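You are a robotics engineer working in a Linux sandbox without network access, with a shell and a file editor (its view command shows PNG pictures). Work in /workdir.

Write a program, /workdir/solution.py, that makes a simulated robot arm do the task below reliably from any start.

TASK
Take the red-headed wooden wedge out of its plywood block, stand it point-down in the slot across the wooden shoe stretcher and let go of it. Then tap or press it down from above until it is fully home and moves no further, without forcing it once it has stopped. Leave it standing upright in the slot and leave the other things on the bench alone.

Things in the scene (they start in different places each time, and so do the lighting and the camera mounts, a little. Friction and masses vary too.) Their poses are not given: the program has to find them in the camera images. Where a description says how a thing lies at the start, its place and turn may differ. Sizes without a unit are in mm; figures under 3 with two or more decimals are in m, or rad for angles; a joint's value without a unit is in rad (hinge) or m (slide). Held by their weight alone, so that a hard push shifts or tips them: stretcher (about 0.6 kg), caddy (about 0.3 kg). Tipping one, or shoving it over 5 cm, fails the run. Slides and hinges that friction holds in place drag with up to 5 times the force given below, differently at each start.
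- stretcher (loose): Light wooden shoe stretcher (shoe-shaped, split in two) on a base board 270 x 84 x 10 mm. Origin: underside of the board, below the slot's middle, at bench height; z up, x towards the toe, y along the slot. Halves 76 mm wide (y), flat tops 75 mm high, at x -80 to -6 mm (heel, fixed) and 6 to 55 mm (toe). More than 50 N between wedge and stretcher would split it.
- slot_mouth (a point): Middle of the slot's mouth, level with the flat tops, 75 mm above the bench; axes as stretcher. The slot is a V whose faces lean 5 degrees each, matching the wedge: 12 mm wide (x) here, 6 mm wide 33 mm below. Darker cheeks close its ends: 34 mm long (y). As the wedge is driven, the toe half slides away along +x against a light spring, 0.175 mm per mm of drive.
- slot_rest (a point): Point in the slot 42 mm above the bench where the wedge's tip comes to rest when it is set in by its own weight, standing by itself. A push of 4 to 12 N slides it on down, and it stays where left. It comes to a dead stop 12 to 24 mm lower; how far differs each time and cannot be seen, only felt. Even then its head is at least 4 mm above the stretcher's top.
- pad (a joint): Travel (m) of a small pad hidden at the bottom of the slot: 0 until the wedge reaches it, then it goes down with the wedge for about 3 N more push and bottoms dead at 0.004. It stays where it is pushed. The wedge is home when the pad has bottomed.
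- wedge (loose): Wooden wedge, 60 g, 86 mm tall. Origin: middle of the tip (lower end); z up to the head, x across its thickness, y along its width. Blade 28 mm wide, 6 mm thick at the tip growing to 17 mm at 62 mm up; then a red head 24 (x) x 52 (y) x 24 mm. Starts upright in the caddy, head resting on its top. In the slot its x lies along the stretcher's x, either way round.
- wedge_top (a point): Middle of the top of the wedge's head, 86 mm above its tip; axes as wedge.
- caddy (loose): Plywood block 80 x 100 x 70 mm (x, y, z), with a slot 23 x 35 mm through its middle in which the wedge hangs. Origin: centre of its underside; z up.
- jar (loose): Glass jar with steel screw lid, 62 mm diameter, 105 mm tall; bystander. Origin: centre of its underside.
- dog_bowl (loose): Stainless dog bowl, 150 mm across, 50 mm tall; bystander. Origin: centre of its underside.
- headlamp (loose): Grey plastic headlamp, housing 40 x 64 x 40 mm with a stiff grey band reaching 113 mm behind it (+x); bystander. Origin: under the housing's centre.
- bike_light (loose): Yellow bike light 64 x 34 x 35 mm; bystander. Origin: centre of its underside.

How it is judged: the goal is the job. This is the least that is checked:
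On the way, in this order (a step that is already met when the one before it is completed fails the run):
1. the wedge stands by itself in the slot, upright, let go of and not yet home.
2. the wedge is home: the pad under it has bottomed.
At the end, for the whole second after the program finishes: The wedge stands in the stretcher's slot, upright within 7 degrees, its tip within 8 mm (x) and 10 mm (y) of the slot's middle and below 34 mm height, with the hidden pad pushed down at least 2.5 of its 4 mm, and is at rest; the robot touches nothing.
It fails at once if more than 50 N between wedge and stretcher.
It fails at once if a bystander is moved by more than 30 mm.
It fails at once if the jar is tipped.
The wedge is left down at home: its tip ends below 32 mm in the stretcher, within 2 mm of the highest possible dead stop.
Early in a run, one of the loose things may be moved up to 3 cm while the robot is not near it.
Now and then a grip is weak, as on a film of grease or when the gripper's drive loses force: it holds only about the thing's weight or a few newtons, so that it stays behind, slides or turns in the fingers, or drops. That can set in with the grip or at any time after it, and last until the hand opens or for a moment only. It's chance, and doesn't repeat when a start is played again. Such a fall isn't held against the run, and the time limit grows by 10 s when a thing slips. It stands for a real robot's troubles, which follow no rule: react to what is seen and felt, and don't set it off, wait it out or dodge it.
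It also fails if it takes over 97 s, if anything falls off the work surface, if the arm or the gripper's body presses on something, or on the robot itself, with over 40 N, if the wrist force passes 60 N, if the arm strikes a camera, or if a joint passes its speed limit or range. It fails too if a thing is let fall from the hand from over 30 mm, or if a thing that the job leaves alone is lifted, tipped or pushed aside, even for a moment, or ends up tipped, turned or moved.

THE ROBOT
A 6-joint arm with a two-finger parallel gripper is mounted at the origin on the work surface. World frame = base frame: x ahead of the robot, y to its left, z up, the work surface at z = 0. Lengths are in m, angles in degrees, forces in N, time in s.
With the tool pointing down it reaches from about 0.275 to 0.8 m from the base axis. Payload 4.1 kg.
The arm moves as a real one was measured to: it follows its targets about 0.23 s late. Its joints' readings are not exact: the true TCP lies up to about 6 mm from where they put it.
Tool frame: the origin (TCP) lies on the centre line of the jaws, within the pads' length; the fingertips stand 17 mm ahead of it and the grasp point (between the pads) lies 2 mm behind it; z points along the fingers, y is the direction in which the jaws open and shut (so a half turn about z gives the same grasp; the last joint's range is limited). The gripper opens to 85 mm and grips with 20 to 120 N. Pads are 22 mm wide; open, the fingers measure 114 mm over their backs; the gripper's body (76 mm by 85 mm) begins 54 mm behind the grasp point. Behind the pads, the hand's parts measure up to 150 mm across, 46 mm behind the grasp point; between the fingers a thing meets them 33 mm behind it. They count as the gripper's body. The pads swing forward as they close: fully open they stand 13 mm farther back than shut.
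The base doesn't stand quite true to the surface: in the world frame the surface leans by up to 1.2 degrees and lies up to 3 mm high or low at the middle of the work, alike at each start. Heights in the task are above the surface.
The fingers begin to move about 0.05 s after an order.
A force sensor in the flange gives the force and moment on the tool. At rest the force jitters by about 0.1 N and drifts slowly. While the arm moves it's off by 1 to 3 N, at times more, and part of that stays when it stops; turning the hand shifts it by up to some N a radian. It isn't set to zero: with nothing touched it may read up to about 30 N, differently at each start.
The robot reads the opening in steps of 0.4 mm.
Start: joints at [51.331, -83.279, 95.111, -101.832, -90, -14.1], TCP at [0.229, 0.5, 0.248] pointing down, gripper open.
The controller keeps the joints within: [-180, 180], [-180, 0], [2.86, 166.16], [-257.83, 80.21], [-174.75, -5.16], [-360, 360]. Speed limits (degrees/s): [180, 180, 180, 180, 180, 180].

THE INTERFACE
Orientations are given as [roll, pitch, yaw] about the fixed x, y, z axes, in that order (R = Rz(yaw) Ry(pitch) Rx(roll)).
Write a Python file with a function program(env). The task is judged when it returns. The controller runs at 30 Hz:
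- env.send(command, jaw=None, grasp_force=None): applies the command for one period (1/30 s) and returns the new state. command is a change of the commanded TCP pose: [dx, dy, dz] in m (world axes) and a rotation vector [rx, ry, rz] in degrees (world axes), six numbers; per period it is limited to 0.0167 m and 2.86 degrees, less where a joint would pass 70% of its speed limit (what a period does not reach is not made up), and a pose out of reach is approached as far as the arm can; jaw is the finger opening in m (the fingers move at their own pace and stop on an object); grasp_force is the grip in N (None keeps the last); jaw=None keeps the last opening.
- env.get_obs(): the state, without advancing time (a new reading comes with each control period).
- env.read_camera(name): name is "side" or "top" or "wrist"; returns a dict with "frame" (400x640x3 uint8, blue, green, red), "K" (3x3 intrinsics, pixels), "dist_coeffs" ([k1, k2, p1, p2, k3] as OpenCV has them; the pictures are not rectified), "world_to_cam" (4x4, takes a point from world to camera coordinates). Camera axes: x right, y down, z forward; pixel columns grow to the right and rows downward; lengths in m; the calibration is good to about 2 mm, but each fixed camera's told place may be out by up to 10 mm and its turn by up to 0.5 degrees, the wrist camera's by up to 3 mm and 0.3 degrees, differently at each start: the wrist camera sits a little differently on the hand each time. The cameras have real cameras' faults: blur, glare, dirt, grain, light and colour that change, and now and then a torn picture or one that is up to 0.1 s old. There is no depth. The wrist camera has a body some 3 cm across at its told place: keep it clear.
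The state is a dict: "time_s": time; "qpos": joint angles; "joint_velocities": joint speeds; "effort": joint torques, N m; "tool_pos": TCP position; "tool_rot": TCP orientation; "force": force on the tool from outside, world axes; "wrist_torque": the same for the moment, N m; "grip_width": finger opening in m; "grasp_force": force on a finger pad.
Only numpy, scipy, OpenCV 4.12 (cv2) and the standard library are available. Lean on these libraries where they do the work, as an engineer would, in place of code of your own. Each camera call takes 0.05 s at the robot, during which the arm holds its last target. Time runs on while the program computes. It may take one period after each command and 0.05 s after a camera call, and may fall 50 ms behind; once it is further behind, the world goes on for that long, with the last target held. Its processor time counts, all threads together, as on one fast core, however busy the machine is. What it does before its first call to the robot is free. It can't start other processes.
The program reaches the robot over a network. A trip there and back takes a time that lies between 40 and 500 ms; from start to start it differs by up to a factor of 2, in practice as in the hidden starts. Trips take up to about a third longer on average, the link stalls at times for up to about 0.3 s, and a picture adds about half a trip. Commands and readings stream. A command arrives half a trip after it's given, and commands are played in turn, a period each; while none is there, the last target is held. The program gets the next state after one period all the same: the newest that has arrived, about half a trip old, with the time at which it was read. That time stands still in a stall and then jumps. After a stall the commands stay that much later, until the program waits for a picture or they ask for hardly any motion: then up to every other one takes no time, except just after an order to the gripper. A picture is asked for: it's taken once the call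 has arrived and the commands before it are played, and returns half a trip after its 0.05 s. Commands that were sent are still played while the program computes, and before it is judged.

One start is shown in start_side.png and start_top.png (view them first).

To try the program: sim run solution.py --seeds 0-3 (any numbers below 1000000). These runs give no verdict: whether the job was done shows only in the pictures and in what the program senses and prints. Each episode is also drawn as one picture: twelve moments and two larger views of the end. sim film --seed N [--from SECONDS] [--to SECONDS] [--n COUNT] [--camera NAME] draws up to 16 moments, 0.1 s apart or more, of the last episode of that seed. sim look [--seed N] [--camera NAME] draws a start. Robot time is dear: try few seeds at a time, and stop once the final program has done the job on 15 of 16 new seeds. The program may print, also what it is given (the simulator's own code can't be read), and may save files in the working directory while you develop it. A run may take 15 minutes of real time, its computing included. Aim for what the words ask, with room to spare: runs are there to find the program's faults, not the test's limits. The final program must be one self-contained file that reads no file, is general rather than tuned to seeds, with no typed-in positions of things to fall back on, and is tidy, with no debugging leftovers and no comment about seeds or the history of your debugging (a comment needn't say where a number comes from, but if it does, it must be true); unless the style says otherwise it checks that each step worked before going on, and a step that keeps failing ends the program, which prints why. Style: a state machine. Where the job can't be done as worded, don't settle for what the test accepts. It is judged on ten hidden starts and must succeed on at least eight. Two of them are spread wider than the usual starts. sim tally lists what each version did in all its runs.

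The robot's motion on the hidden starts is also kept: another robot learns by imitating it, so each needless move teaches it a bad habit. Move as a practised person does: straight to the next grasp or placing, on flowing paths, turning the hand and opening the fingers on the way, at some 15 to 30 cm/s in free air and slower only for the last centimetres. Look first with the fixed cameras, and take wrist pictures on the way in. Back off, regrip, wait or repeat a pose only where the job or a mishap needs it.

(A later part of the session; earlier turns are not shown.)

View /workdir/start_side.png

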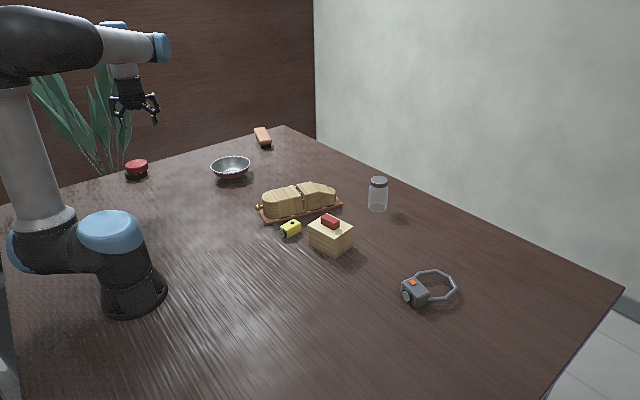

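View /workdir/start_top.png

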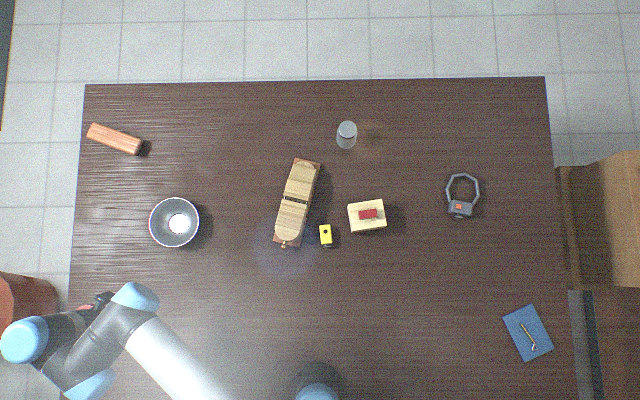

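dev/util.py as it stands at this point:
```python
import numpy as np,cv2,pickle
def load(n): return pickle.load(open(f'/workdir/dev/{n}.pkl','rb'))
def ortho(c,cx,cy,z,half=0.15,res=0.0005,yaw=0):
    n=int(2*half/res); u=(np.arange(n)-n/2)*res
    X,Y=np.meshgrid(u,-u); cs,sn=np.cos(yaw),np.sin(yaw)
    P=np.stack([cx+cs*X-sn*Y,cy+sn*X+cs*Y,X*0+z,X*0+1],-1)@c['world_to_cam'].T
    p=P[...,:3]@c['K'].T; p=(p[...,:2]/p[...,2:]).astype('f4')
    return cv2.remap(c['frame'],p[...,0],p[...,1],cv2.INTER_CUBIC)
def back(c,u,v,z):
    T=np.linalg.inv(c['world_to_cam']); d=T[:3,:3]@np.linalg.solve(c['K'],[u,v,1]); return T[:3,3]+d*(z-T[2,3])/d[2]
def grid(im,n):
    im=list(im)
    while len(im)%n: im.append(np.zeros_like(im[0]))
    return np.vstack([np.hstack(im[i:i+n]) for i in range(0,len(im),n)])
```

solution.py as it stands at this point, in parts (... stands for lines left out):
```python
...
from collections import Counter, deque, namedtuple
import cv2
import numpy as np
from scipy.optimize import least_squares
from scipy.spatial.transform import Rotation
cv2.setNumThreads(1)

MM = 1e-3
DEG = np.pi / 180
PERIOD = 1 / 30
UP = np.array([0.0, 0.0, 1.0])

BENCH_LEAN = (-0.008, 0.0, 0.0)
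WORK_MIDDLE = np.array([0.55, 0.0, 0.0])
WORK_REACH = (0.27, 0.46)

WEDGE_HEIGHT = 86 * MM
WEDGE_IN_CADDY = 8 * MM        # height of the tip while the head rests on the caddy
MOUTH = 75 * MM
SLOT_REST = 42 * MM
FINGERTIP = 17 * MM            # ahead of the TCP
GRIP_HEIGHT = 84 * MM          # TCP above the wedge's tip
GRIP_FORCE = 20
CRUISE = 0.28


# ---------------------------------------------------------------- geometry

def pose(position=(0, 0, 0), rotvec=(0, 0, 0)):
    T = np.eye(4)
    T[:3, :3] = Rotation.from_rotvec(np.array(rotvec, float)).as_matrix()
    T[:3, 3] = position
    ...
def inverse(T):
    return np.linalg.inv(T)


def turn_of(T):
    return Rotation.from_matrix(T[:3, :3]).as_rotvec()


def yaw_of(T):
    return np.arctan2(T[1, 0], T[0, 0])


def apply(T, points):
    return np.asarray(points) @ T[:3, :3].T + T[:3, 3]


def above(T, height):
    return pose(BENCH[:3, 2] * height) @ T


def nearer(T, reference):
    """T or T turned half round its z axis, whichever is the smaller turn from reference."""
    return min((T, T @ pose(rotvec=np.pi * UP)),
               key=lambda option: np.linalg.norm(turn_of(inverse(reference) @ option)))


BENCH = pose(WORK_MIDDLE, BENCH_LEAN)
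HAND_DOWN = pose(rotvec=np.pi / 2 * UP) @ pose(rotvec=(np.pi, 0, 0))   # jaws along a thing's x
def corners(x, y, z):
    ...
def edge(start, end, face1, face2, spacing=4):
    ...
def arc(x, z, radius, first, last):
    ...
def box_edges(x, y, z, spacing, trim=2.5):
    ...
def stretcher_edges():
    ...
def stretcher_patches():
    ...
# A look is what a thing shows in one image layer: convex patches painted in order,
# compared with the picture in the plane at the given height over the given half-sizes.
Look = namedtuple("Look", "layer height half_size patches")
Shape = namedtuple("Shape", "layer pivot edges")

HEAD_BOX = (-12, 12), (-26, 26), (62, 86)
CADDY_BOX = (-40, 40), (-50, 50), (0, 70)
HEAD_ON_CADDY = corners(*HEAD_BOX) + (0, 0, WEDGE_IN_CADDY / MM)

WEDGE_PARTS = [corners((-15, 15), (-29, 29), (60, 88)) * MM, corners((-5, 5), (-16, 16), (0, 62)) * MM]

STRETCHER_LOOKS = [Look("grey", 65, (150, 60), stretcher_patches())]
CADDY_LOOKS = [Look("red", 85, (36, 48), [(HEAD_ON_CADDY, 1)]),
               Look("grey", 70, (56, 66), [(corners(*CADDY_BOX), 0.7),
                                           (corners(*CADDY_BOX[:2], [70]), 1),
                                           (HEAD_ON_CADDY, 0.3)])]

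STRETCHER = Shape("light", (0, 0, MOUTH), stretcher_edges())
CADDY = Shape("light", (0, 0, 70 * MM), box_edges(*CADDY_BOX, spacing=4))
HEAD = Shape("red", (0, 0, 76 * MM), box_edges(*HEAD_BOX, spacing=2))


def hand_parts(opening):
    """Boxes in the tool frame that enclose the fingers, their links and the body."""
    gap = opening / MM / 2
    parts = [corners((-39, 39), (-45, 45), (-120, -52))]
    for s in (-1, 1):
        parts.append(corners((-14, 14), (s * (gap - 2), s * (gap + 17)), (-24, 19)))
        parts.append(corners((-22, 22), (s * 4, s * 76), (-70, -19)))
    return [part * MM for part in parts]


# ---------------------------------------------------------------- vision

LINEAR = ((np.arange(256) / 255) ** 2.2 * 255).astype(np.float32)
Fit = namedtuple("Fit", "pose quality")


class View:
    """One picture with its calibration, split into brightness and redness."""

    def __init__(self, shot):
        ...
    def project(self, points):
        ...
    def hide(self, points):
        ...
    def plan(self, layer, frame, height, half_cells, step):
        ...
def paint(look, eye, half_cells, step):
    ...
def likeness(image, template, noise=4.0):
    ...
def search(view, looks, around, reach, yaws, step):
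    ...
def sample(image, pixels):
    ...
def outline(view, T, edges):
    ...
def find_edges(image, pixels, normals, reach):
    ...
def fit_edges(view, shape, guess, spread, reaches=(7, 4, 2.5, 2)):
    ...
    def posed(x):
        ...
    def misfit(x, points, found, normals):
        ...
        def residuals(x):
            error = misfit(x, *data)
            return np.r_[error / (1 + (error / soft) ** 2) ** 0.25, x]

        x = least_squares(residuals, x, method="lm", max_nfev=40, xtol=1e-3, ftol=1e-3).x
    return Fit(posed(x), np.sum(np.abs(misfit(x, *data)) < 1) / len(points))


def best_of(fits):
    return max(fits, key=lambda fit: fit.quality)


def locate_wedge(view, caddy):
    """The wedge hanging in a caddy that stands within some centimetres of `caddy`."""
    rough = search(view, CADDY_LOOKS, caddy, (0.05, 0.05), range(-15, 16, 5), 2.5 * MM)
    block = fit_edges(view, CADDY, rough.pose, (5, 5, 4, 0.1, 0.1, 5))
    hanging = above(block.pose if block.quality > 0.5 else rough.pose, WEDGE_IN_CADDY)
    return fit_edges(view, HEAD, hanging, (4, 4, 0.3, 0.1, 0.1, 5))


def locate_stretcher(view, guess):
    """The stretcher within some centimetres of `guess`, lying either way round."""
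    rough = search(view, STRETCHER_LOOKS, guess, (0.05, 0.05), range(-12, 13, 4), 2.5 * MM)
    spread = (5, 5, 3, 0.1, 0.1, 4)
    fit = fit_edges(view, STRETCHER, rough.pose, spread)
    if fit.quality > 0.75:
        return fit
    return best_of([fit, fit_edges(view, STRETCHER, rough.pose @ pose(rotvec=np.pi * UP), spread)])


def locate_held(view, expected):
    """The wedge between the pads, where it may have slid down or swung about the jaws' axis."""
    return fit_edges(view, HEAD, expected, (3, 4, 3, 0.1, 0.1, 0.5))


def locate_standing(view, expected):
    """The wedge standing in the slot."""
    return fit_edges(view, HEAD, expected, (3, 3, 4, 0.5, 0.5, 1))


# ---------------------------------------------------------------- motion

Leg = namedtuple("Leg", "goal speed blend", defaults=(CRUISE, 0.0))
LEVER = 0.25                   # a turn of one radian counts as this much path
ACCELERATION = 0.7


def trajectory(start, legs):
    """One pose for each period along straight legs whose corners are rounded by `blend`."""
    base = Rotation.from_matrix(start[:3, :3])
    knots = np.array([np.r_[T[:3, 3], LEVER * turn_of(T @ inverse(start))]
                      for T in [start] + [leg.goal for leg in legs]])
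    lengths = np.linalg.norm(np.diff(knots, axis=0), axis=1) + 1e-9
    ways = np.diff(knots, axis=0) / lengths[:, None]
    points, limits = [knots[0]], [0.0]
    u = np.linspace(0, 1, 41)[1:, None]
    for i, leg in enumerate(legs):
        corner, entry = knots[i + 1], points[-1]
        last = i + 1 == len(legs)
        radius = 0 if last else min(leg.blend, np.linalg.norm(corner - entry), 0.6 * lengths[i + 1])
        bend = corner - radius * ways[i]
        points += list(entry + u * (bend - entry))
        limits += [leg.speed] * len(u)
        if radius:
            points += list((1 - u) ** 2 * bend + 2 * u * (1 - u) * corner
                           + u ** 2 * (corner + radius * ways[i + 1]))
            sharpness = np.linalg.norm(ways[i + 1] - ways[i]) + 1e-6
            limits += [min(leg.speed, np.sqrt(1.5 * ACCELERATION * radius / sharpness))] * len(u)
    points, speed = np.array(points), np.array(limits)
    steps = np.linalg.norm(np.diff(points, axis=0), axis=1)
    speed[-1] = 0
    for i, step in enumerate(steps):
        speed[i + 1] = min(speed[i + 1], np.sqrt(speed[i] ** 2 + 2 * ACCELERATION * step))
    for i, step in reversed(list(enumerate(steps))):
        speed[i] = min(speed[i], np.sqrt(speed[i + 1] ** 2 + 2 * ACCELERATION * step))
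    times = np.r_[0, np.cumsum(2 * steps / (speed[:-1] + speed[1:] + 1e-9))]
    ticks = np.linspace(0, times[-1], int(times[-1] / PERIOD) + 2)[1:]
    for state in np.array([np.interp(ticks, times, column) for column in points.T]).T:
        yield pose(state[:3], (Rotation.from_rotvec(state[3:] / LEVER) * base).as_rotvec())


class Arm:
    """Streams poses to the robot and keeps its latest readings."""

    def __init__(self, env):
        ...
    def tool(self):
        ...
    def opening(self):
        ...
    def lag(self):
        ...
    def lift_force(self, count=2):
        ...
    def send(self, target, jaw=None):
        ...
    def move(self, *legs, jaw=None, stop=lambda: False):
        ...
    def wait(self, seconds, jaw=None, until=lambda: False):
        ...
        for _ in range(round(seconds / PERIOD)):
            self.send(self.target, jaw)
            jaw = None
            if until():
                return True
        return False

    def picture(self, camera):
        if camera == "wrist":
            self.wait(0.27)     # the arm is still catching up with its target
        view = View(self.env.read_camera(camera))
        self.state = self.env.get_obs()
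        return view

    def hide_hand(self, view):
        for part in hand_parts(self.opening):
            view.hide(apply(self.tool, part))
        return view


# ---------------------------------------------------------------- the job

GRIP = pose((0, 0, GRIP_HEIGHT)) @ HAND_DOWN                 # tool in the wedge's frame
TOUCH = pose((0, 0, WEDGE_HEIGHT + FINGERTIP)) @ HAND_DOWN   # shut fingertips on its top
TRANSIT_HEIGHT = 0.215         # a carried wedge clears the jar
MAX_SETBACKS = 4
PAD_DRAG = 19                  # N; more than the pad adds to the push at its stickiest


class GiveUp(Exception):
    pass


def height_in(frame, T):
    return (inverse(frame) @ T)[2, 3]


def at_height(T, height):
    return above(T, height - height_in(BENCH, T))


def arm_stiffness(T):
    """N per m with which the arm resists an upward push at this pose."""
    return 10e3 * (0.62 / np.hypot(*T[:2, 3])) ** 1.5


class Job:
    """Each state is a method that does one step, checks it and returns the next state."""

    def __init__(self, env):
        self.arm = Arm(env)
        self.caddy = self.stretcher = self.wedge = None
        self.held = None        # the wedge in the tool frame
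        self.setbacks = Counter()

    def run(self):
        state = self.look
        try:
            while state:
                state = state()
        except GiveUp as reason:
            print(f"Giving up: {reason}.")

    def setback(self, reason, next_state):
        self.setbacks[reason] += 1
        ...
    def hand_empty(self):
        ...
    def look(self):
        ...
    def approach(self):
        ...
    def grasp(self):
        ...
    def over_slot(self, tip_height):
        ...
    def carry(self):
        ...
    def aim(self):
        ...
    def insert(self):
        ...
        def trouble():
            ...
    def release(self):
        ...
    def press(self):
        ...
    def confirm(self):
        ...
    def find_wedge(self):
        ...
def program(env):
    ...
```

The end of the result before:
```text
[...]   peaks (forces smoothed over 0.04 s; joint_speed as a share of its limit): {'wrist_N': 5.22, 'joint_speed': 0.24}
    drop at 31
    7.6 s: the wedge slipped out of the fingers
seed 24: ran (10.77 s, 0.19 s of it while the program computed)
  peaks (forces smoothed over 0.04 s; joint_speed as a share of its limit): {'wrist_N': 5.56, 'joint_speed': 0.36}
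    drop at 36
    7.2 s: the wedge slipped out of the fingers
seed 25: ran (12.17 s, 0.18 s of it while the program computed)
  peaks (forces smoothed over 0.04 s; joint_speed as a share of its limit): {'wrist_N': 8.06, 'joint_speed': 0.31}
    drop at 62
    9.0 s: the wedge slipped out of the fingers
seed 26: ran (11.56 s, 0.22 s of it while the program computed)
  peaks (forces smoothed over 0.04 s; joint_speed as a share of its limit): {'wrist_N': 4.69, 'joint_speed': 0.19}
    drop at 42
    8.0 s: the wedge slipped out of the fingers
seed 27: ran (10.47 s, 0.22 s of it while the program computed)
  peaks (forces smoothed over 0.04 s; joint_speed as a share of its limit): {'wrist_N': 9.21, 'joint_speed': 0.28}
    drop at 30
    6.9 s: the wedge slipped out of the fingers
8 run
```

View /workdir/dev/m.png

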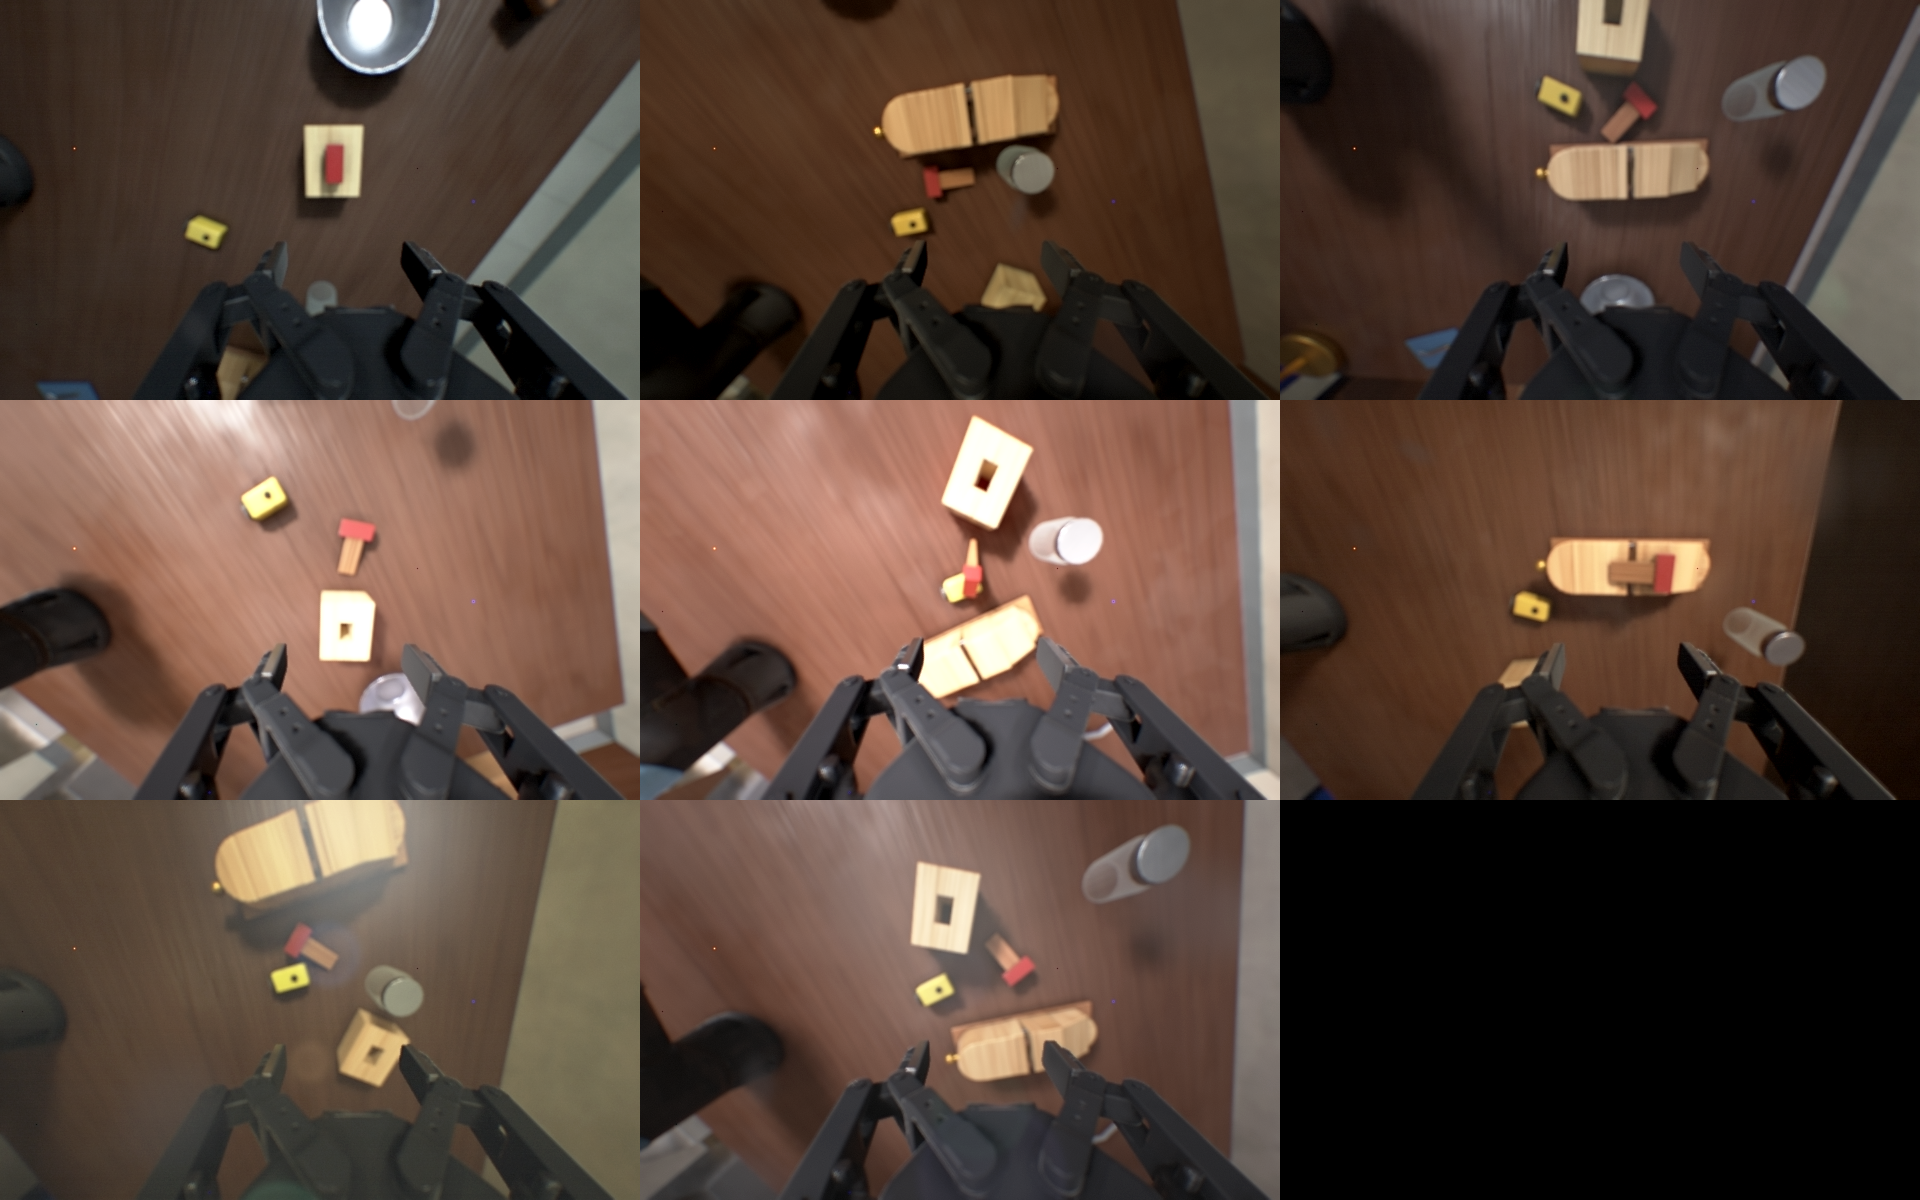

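```bash
cd /workdir; (for s in $(seq 100 139); do sim look --seed $s --camera top; done > dev/looks.txt 2>&1 &) ; python3 - <<'E'
s=open('solution.py').read()
def rep(a,b,n=1):
    global s
    assert a in s,a
    s=s.replace(a,b,n)
def between(a,b,new):
    global s
    i=s.index(a);j=s.index(b,i) if b else len(s)
    s=s[:i]+new+s[j:]
between('BENCH_LEAN =','WEDGE_HEIGHT','''# The bench's lean and height in the robot's frame, as measured with the wrist camera.
BENCH_LEAN = (-0.44 * DEG, 0.36 * DEG, 0.0)
WORK_MIDDLE = (0.55, 0.0, 1.3 * MM)
WORK_REACH = (0.27, 0.46)      # half-sizes of the area that is searched

''')
between('FINGERTIP =','# ------','''FINGERTIP = 17 * MM            # ahead of the TCP
GRIP_FORCE = 20                # N; low, so that the wedge slides in the pads if it catches
CRUISE = 0.28                  # m/s


''')
between('def yaw_of','def apply','')
between('def nearer','# ------','''def height_in(frame, T):
    return (inverse(frame) @ T)[2, 3]


def at_height(T, height):
    return above(T, height - height_in(BENCH, T))


def apart(A, B):
    """Horizontal distance between two poses."""
    return np.linalg.norm(A[:2, 3] - B[:2, 3])


def angle_between(A, B):
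    return np.linalg.norm(turn_of(inverse(A) @ B))


def nearer(T, reference):
    """T or T turned half round its z axis, whichever is the smaller turn from `reference`."""
    return min(T, T @ HALF_TURN, key=lambda option: angle_between(option, reference))


BENCH = pose(WORK_MIDDLE, BENCH_LEAN)
HALF_TURN = pose(rotvec=np.pi * UP)


''')
between('HEAD_ON_CADDY =','STRETCHER = Shape','''HEAD_CORNERS = corners(*HEAD_BOX)
BLADE_CORNERS = np.vstack([corners((-3, 3), (-14, 14), [0]), corners((-8.5, 8.5), (-14, 14), [62])])
HANGING_HEAD = HEAD_CORNERS + (0, 0, WEDGE_IN_CADDY / MM)
# A fallen wedge rests on its head and its tip: its pose in a frame on the surface under its head.
FALLEN = pose((-72.8 * MM, 0, 3 * MM), (0, 81.7 * DEG, 0))

STRETCHER_LOOKS = [Look("grey", 65, (150, 60), stretcher_patches())]
CADDY_LOOKS = [Look("red", 85, (36, 48), [(HANGING_HEAD, 1)]),
               Look("grey", 70, (56, 66), [(corners(*CADDY_BOX), 0.7),
                                           (corners(*CADDY_BOX[:2], [70]), 1),
                                           (HANGING_HEAD, 0.3)])]
STANDING_LOOKS = [Look("red", 115, (36, 48), [(HEAD_CORNERS + (0, 0, 38), 1)])]
FALLEN_LOOKS = [Look("red", 18, (80, 40), [(apply(FALLEN, BLADE_CORNERS * MM) / MM, 0.35),
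                                           (apply(FALLEN, HEAD_CORNERS * MM) / MM, 1)])]

''')
between('def hand_parts','# ------','''def hand_parts(opening):
    """Point sets in the tool frame whose hulls enclose the fingers, their links and the body."""
    gap = opening / MM / 2
    parts = [corners((-30, 30), (-45, 45), (-120, -56))]
    for s in (-1, 1):
        parts.append(corners((-14, 14), (s * (gap - 2), s * (gap + 17)), (-24, 19)))
        parts.append(np.vstack([corners((-20, 20), (s * (gap + 2), s * (gap + 34)), [-19]),
                                corners((-20, 20), (s * 10, s * 76), [-60])]))
    return [part * MM for part in parts]


''')
between('def best_of','# ------','''def best_of(fits):
    return max(fits, key=lambda fit: fit.quality)


def fit_head(view, guess, spread):
    """Fit the wedge by its head; the fit counts only if it is clearly redder inside than outside."""
    fit = fit_edges(view, HEAD, guess, spread)
    _, pixels, normals = outline(view, fit.pose, HEAD.edges)
    if not len(pixels):
        return Fit(guess, 0.0)
    both_sides = pixels + 3 * np.array([-normals, normals])
    red, light = (sample(view.layers[layer], both_sides) for layer in ("red", "light"))
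    contrast = np.median((red[0] - red[1]) / (light[0] + 1))
    print('DBG contrast %.2f q %.2f' % (contrast, fit.quality))
    return fit if contrast > 0.3 else Fit(guess, 0.0)


def locate_hanging(view, caddy):
    """The wedge hanging in a caddy that stands within some centimetres of `caddy`."""
    rough = search(view, CADDY_LOOKS, caddy, NEARBY, range(-15, 16, 5), 2.5 * MM)
    block = fit_edges(view, CADDY, rough.pose, (5, 5, 4, 0.1, 0.1, 5))
    hanging = above(block.pose if block.quality > 0.5 else rough.pose, WEDGE_IN_CADDY)
    return fit_head(view, hanging, (4, 4, 0.3, 0.1, 0.1, 5))


def locate_stretcher(view, guess):
    """The stretcher within some centimetres of `guess`, lying either way round."""
    rough = search(view, STRETCHER_LOOKS, guess, NEARBY, range(-12, 13, 4), 2.5 * MM)
    spread = (5, 5, 3, 0.1, 0.1, 4)
    fit = fit_edges(view, STRETCHER, rough.pose, spread)
    if fit.quality > 0.85:
        return fit
    return best_of([fit, fit_edges(view, STRETCHER, rough.pose @ HALF_TURN, spread)])


def locate_held(view, tool, held):
    """The wedge between the pads, where it may have slid down or swung about the jaws' axis."""
    fit = best_of(fit_head(view, above(tool @ held, -slide * MM), (3, 4, 3, 0.1, 0.1, 0.5))
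                  for slide in (0, 8, 16))
    swung = fit_head(view, fit.pose, np.r_[3, 4, 3, 0.1 + 15 * np.abs(held[1, :3])])
    print('DBG swing', turn_of(inverse(fit.pose) @ swung.pose) / DEG)
    return swung if angle_between(fit.pose, swung.pose) > 4 * DEG else fit


def locate_standing(view, slot):
    """The wedge standing in the slot, at whatever depth."""
    rough = search(view, STANDING_LOOKS, slot, (0.01, 0.01), [0], 2 * MM)
    return best_of(fit_head(view, above(rough.pose, tip * MM), (3, 3, 4, 0.5, 0.5, 1))
                   for tip in (40, 28))


def locate_fallen(view, near, reach):
    """The wedge lying on its broad side, on the bench or on top of the caddy or the stretcher."""
    rough = best_of(search(view, FALLEN_LOOKS, pose((*near[:2, 3], 0)) @ pose(rotvec=BENCH_LEAN) @ pose(UP * (level - height_in(BENCH, pose((*near[:2, 3], 0))))), (reach, reach),
                           range(0, 360, 10), 3 * MM) for level in (0, 0.073))
    print('DBG fallen', rough.quality, rough.pose[:3, 3])
    return fit_head(view, rough.pose @ FALLEN, (2, 4, 4, 5, 0.1, 0.1))


def room_for_fingers(view, wedge):
    """Whether only bare bench shows beside both ends of a fallen wedge's head."""
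    ground = wedge @ inverse(FALLEN)
    if height_in(BENCH, ground) > 0.04:
        return True
    bench = np.median(view.plan("grey", ground, 0, (30, 30), 5 * MM))
    patches = [view.plan("grey", ground @ pose((5 * MM, side * 41 * MM, 0)), height, (5, 3), 2 * MM)
               for side in (-1, 1) for height in (0.015, 0.035)]
    print('DBG room', [round(float(np.mean(patch > 1.4 * bench)), 2) for patch in patches])
    return all(np.mean(patch > 1.4 * bench) < 0.15 for patch in patches)


''')
rep('Fit = namedtuple("Fit", "pose quality")','NEARBY = (0.055, 0.055)        # covers the top camera\'s error and a thing that was moved\nFit = namedtuple("Fit", "pose quality")')
rep('''def trajectory(start, legs):''','''def coordinates(T):
    """Position and weighted Euler angles of the tool, wrapped so that the wrist never winds up."""
    lowest = np.array([0, -180, -90]) * DEG
    angles = (Rotation.from_matrix(T[:3, :3]).as_euler("xyz") - lowest) % (2 * np.pi) + lowest
    return np.r_[T[:3, 3], LEVER * angles]


def trajectory(start, legs):''')
between('    base = Rotation.from_matrix(start','    lengths =','''    knots = np.array([coordinates(T) for T in [start] + [leg.goal for leg in legs]])
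''')
rep("(Rotation.from_rotvec(state[3:] / LEVER) * base).as_rotvec())",'Rotation.from_euler("xyz", state[3:] / LEVER).as_rotvec())')
between('    def picture(self','# ------','''    def picture(self, camera):
        view = View(self.env.read_camera(camera))
        self.state = self.env.get_obs()
        return view

    def wrist_picture(self):
        """The wrist camera's view from the target pose, without what the hand covers."""
        self.wait(0.27)     # the arm is still catching up with its target
        view = self.picture("wrist")
        for part in hand_parts(self.opening):
            view.hide(apply(self.tool, part))
        return view


''')
between('GRIP = pose',None,'''# Poses of the tool in the wedge's frame.
HAND_DOWN = pose(rotvec=np.pi / 2 * UP) @ pose(rotvec=(np.pi, 0, 0))
GRIP = pose((0, 0, 84 * MM)) @ HAND_DOWN                     # across the head's thickness
TOUCH = pose((0, 0, WEDGE_HEIGHT + FINGERTIP)) @ HAND_DOWN   # shut fingertips on its top
# A fallen wedge is gripped aslant across the head's width, so that the hand can stand it up.
SLANT_GRIP = (pose((0, 0, 74 * MM), (0, -57 * DEG, 0)) @ pose(rotvec=(np.pi, 0, 0))
              @ pose((0, 0, -9 * MM)))

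TRANSIT_HEIGHT = 0.215         # TCP height at which a carried wedge clears the jar
AIM_HEIGHT = MOUTH + 25 * MM   # of the tip, for the picture of the slot
HOME_BELOW = 34 * MM
PAD_DRAG = 19                  # N; more than the pad adds to the push at its stickiest
MAX_SETBACKS = 3               # of any one kind


class GiveUp(Exception):
    pass


def arm_stiffness(T):
    """N/m with which the arm resists an upward push; measured, it falls off with reach."""
    return 6.6e3 / np.hypot(*T[:2, 3])


class Job:
    """Each state is a method that does one step, checks it and returns the next state.

    look -> approach -> grasp -> carry -> aim -> insert -> release -> press -> confirm
    A lost wedge leads to find_wedge, and from there to approach, release or pick_up.
    """

    def __init__(self, env):
        self.arm = Arm(env)
        self.caddy = self.stretcher = self.wedge = None
        self.slot = None        # the stretcher's frame, the way round that the wedge goes in
        self.held = None        # the wedge in the tool frame
        self.setbacks = Counter()

    def run(self):
        state = self.look
        try:
            while state:
                state = state()
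        except GiveUp as reason:
            print(f"Giving up: {reason}.")

    def setback(self, reason, next_state):
        self.setbacks[reason] += 1
        if self.setbacks[reason] > MAX_SETBACKS:
            raise GiveUp(reason)
        print(f"At {self.arm.state['time_s']:.1f} s {reason}.")
        return next_state

    def hand_empty(self):
        return self.arm.opening < 19 * MM

    def slipped(self):
        """Look for a lost wedge in the caddy if that is where the hand lost it, else all around."""
        in_caddy = apart(self.arm.tool, self.caddy) < 0.01
        return self.setback("the wedge slipped out of the fingers",
                            self.approach if in_caddy else self.find_wedge)

    def close_on(self, grip):
        arm = self.arm
        arm.wait(1.5, jaw=0, until=lambda: arm.state["grasp_force"] > 0.5 or self.hand_empty())
        if self.hand_empty():
            return self.slipped()
        self.held = inverse(grip)
        return self.carry

    def over_slot(self, tip_height):
        """The tool's pose that holds the wedge upright with its tip this high at the slot."""
        return above(self.slot, tip_height) @ inverse(self.held)

    def held_aslant(self):
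        return angle_between(self.held, inverse(GRIP)) > 60 * DEG

    def aim_pose(self):
        """A slanting hand would hide the slot, so it stops short of it."""
        return self.over_slot(AIM_HEIGHT) if not self.held_aslant() else (
            self.slot @ pose((-0.05, 0, AIM_HEIGHT)) @ inverse(self.held))

    def look(self):
        view = self.arm.picture("top")
        caddy = search(view, CADDY_LOOKS, BENCH, WORK_REACH, range(-90, 90, 10), 5 * MM)
        stretcher = search(view, STRETCHER_LOOKS, BENCH, WORK_REACH, range(-90, 90, 6), 5 * MM)
        print('DBG look', caddy.quality, stretcher.quality)
        if min(caddy.quality, stretcher.quality) < 0.45:
            return self.setback("the top camera does not show the caddy and the stretcher", self.look)
        self.caddy, self.stretcher = caddy.pose, stretcher.pose
        return self.approach

    def approach(self):
        hover = above(self.caddy @ GRIP, 0.06)
        clearance = min(0.04, apart(self.arm.target, hover))
        self.arm.move(Leg(above(hover, clearance), blend=0.1), Leg(hover), jaw=0.052)
        fit = locate_hanging(self.arm.wrist_picture(), self.caddy)
        print('DBG wedge', fit.pose[:3, 3], fit.quality)
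        if fit.quality < 0.6:
            return self.setback("the wedge is not seen in the caddy", self.find_wedge)
        self.wedge, self.caddy = fit.pose, above(fit.pose, -WEDGE_IN_CADDY)
        return self.grasp

    def grasp(self):
        grasp = self.wedge @ GRIP
        self.arm.move(Leg(above(grasp, 0.03), 0.2, 0.02), Leg(above(grasp, 0.006), 0.15),
                      Leg(grasp, 0.04))
        self.arm.wait(0.2)
        self.slot = nearer(self.stretcher, BENCH)
        return self.close_on(GRIP)

    def carry(self):
        arm, hover = self.arm, self.aim_pose()
        if not arm.move(Leg(at_height(arm.target, TRANSIT_HEIGHT), 0.22, 0.045),
                        Leg(at_height(hover, TRANSIT_HEIGHT), blend=0.06), Leg(hover),
                        stop=self.hand_empty):
            return self.slipped()
        return self.aim

    def aim(self):
        """Find the wedge and the slot in one picture, so that the camera's own error cancels."""
        arm = self.arm
        view = arm.wrist_picture()
        if self.hand_empty():
            return self.slipped()
        wedge = locate_held(view, arm.tool, self.held)
        for part in (HEAD_CORNERS, BLADE_CORNERS):
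            view.hide(apply(wedge.pose, part * MM * (1.2, 1.1, 1)))
        stretcher = locate_stretcher(view, self.stretcher)
        print('DBG held', (inverse(arm.tool) @ wedge.pose)[:3, 3], wedge.quality, 'str', stretcher.pose[:3, 3], stretcher.quality)
        if wedge.quality < 0.5 or stretcher.quality < 0.6:
            return self.setback("the wedge and the slot are not seen clearly", self.aim)
        self.held = inverse(arm.tool) @ wedge.pose
        self.stretcher, self.slot = stretcher.pose, nearer(stretcher.pose, self.slot)
        return self.insert

    def insert(self):
        arm = self.arm
        free = arm.lift_force(1)

        def trouble():
            return arm.lift_force() - free > 8 or self.hand_empty()

        if arm.move(Leg(self.over_slot(MOUTH + 0.012), 0.1, 0.006),
                    Leg(self.over_slot(SLOT_REST + 3 * MM), 0.03), stop=trouble):
            arm.wait(1, until=lambda: trouble() or arm.lag < 2 * MM)
        if self.hand_empty():
            return self.slipped()
        if height_in(self.slot, arm.tool @ self.held) > SLOT_REST + 0.012:
            arm.move(Leg(above(arm.tool, 0.02), 0.15, 0.01), Leg(self.aim_pose(), 0.15))
            return self.setback("the wedge caught on the slot's mouth", self.aim)
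        return self.release

    def release(self):
        """Let go, bring the open fingers just over the head and see that the wedge stands."""
        arm = self.arm
        ready = above(nearer(self.slot, BENCH), SLOT_REST + 0.009) @ TOUCH
        legs = [Leg(ready, 0.15)]
        if apart(arm.target, ready) > 0.006 or angle_between(arm.target, ready) > 10 * DEG:
            clear = height_in(BENCH, ready) + 0.025
            legs = [Leg(at_height(arm.target, clear), 0.2, 0.015), Leg(at_height(ready, clear), blend=0.02)] + legs
        arm.wait(0.1, jaw=min(arm.opening + 0.02, 0.085))
        arm.move(*legs)
        fit = locate_standing(arm.wrist_picture(), nearer(self.slot, BENCH))
        print('DBG stand', (inverse(self.stretcher) @ fit.pose)[:3, 3], fit.quality)
        if fit.quality < 0.6:
            return self.setback("the wedge is not seen standing in the slot", self.find_wedge)
        self.wedge = fit.pose
        return self.press

    def press(self):
        """Push until the force has risen by more than the pad can account for.

        The target is kept only as far below the measured pose as gives that force,
        so that late readings cannot make the arm force the wedge.
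        """
        arm = self.arm
        free = arm.lift_force(1)
        tip = height_in(self.slot, self.wedge)
        touch = above(self.wedge, -tip) @ TOUCH
        goal = max(tip - MM, min(tip + 5 * MM, SLOT_REST - 3 * MM))
        arm.move(Leg(above(touch, goal), 0.03), jaw=0)
        felt, stopped = [], False
        while goal > 0.008:
            tip, push = -height_in(touch, arm.tool), arm.lift_force() - free
            felt.append((tip, push))
            before_pad = [force for height, force in felt if 5 * MM < height - tip < 7 * MM]
            enough = PAD_DRAG + np.clip(np.median(before_pad or [0]), 3, 12)
            stopped = push > enough
            if stopped:
                break
            lead = (enough + 4) / arm_stiffness(touch)
            goal -= np.clip(goal - (tip - lead), 0.7 * MM * PERIOD, 8 * MM * PERIOD)
            arm.send(above(touch, goal))
        print('DBG press', tip, push, enough, 'r', np.hypot(*touch[:2, 3]))
        arm.move(Leg(above(touch, tip + 0.07), 0.2))
        if not stopped:
            return self.setback("no dead stop was felt", self.find_wedge)
        return self.confirm

    def confirm(self):
        fit = locate_standing(self.arm.wrist_picture(), nearer(self.slot, BENCH))
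        print('DBG end', (inverse(self.stretcher) @ fit.pose)[:3, 3], fit.quality)
        tip = height_in(self.slot, fit.pose)
        if fit.quality < 0.5:
            return self.setback("the pressed wedge is not seen in the slot", self.confirm)
        if tip > HOME_BELOW:
            return self.setback("the wedge stopped short of home", self.release)
        print(f"The wedge is home, its tip {tip / MM:.0f} mm above the bench.")
        return None

    def find_wedge(self):
        """Look down on the place where the wedge was last, and go on from how it is found."""
        arm, last = self.arm, self.arm.tool
        lookout = at_height(pose((last[0, 3], last[1, 3] - 0.04, 0)) @ HAND_DOWN, 0.24)
        arm.move(Leg(at_height(arm.target, 0.22), blend=0.03), Leg(lookout), jaw=0.066)
        view = arm.wrist_picture()
        if locate_hanging(view, self.caddy).quality > 0.75:
            return self.approach
        stretcher = locate_stretcher(view, self.stretcher)
        if stretcher.quality > 0.6:
            self.stretcher, self.slot = stretcher.pose, nearer(stretcher.pose, BENCH)
            if locate_standing(view, self.slot).quality > 0.75:
                return self.release
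        fallen = locate_fallen(view, last, 0.2)
        if fallen.quality < 0.7:
            return self.setback("the wedge is not found in a pose it can be gripped in", self.find_wedge)
        if not room_for_fingers(view, fallen.pose):
            raise GiveUp("the wedge has fallen too close to another thing to be gripped")
        self.wedge = fallen.pose
        return self.pick_up

    def pick_up(self):
        """Grip a fallen wedge."""
        arm = self.arm
        hover = above(self.wedge @ SLANT_GRIP, 0.09)
        arm.move(Leg(at_height(hover, TRANSIT_HEIGHT), blend=0.05), Leg(hover))
        fit = fit_head(arm.wrist_picture(), self.wedge, (2, 5, 5, 3, 0.1, 0.1))
        print('DBG pick', (inverse(self.wedge) @ fit.pose)[:3, 3], fit.quality)
        if fit.quality < 0.6:
            return self.setback("the fallen wedge is not seen from close by", self.find_wedge)
        grasp, free = fit.pose @ SLANT_GRIP, arm.lift_force(1)

        def touched():
            return arm.lift_force() - free > 6

        arm.move(Leg(above(grasp, 0.06), 0.1, 0.02), Leg(above(grasp, 0.02), 0.04), Leg(grasp, 0.015),
                 stop=touched)
        if touched() or arm.wait(0.5, until=touched):
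            arm.move(Leg(above(arm.tool, 3 * MM)))
            if np.linalg.norm(arm.target[:3, 3] - grasp[:3, 3]) > 9 * MM:
                return self.setback("the hand met something beside the fallen wedge", self.find_wedge)
        # The slanting hand needs room for the wrist: beyond a near stretcher, before a far one.
        self.slot = nearer(self.stretcher, HALF_TURN if apart(self.stretcher, pose()) < 0.6 else BENCH)
        return self.close_on(SLANT_GRIP)


def program(env):
    Job(env).run()
''')
rep("pose((*near[:2, 3], 0)) @ pose(rotvec=BENCH_LEAN) @ pose(UP * (level - height_in(BENCH, pose((*near[:2, 3], 0))))), (reach, reach),","at_height(around, level), (reach, reach),")
rep('''    rough = best_of(search(view, FALLEN''','''    around = pose(near[:3, 3], BENCH_LEAN)
    rough = best_of(search(view, FALLEN''')
rep("-height_in(touch, arm.tool)","-height_in(touch, arm.tool)")
open('solution.py','w').write(s)
E
cd dev; cat > t5.py <<'E'
import sys,time;sys.path.insert(0,'/workdir')
from util import *
from solution import *
np.set_printoptions(suppress=True,precision=3,linewidth=170)
def tool(o): return pose(o['tool_pos'],Rotation.from_euler('xyz',o['tool_rot'],degrees=True).as_rotvec())
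def wv(c):
    v=View(c)
    for part in hand_parts(c['obs']['grip_width']):v.hide(apply(tool(c['obs']),part))
    return v
def draw(c,v,fits,box,z=3):
    im=c['frame'].copy();im[v.clear==0]=im[v.clear==0]//2+np.uint8([60,0,0])
    im=cv2.resize(im,None,fx=z,fy=z,interpolation=cv2.INTER_CUBIC)
    for T,sh in fits:
        for a in outline(v,T,sh.edges)[1]: cv2.circle(im,tuple(int(k) for k in (a+.5)*z),1,(0,255,0),-1)
    return im[box[1]*z:box[3]*z,box[0]*z:box[2]*z]
if __name__=='__main__':
  ims=[]
  for s in range(20,28):
    log,p=load(f'r{s}');c=p[-2];v=wv(c);T=tool(c['obs']);print('--',s)
    cad=search(View(p[0]),CADDY_LOOKS,BENCH,WORK_REACH,range(-90,90,10),.005).pose
    st=search(View(p[0]),STRETCHER_LOOKS,BENCH,WORK_REACH,range(-90,90,6),.005).pose
    print('hang',locate_hanging(v,cad).quality);S=locate_stretcher(v,st);print('str',S.quality,'stand',locate_standing(v,S.pose).quality)
    t=time.process_time();f=locate_fallen(v,T@pose((.05,0,0)),.2);print(f.quality,time.process_time()-t,height_in(BENCH,f.pose@inverse(FALLEN)),room_for_fingers(v,f.pose))
    im=draw(c,v,[(f.pose,HEAD)],(0,0,640,400));
    for q in v.project(apply(f.pose,BLADE_CORNERS*MM)): cv2.circle(im,tuple(int(k) for k in (q+.5)*3),2,(255,255,0),-1)
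    ims.append(im[240:780,720:1200])
  cv2.imwrite('m.png',grid(ims,4))
  print((FALLEN@SLANT_GRIP))
E
python3 t5.py
```

View /workdir/dev/m.png

```text
-- 20
DBG contrast 2.12 q 0.95
hang 0.9512195121951219
str 0.0 stand 0.0
DBG fallen 0.6115251 [ 0.575  0.247 -0.001]
DBG contrast 2.11 q 0.73
DBG room [1.0, 1.0, 0.81, 0.83]
0.7317073170731707 0.514526933 0.0005818275662085332 False
-- 21
hang 0.0
DBG contrast 0.03 q 0.51
DBG contrast 0.01 q 0.62
str 0.9938271604938271 stand 0.0
DBG fallen 0.865503 [0.504 0.061 0.001]
DBG contrast 1.50 q 0.83
DBG room [0.0, 0.0, 0.0, 0.0]
0.8292682926829268 0.3948268760000002 -6.103425034159615e-05 True
-- 22
DBG contrast 1.28 q 0.97
hang 0.972972972972973
DBG contrast 0.00 q 0.41
DBG contrast 0.06 q 0.44
str 1.0 stand 0.0
DBG fallen 0.772165 [ 0.56  -0.024  0.001]
DBG contrast 1.18 q 0.82
DBG room [0.0, 0.0, 0.0, 0.0]
0.8170731707317073 0.3839333759999999 -0.0005502920608222326 True
-- 23
DBG contrast -0.00 q 0.38
hang 0.0
str 0.0 stand 0.0
DBG fallen 0.90278494 [ 0.571 -0.118  0.002]
DBG contrast 1.04 q 1.00
DBG room [0.0, 0.0, 0.0, 0.0]
1.0 0.3881858970000005 -0.00020997116195598745 True
-- 24
DBG contrast 0.15 q 0.40
hang 0.0
DBG contrast 0.91 q 0.46
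DBG contrast 1.32 q 0.56
str 0.6410256410256411 stand 0.5581395348837209
DBG fallen 0.5911987 [ 0.497 -0.017  0.002]
DBG contrast 1.37 q 0.85
DBG room [0.6, 0.6, 0.01, 0.0]
0.8536585365853658 0.622185955 2.8899626991758624e-05 False
-- 25
hang 0.0
DBG contrast 0.09 q 0.38
DBG contrast 0.02 q 0.34
str 0.7814569536423841 stand 0.0
DBG fallen 0.7453455 [0.667 0.015 0.073]
DBG contrast 1.18 q 0.90
0.9024390243902439 0.6158823089999999 0.07250615906410356 True
-- 26
DBG contrast 0.07 q 0.56
hang 0.0
DBG contrast 0.10 q 0.48
DBG contrast 0.08 q 0.41
str 0.8062015503875969 stand 0.0
DBG fallen 0.80979633 [0.545 0.063 0.001]
DBG contrast 0.87 q 0.89
DBG room [0.0, 0.0, 0.0, 0.0]
0.8902439024390244 0.6048625409999993 -0.0007361547095461277 True
-- 27
DBG contrast 0.50 q 0.72
hang 0.7195121951219512
DBG contrast 0.05 q 0.76
DBG contrast 0.06 q 0.94
str 0.8666666666666667 stand 0.0
DBG fallen 0.9195301 [ 0.574 -0.054  0.002]
DBG contrast 1.20 q 0.99
DBG room [0.0, 0.0, 0.0, 0.0]
0.9878048780487805 0.48281842199999936 -0.0009685151712215015 True
[[ 0.909  0.    -0.418  0.004]
 [ 0.    -1.    -0.     0.   ]
 [-0.418  0.    -0.909  0.022]
 [ 0.     0.     0.     1.   ]]
```

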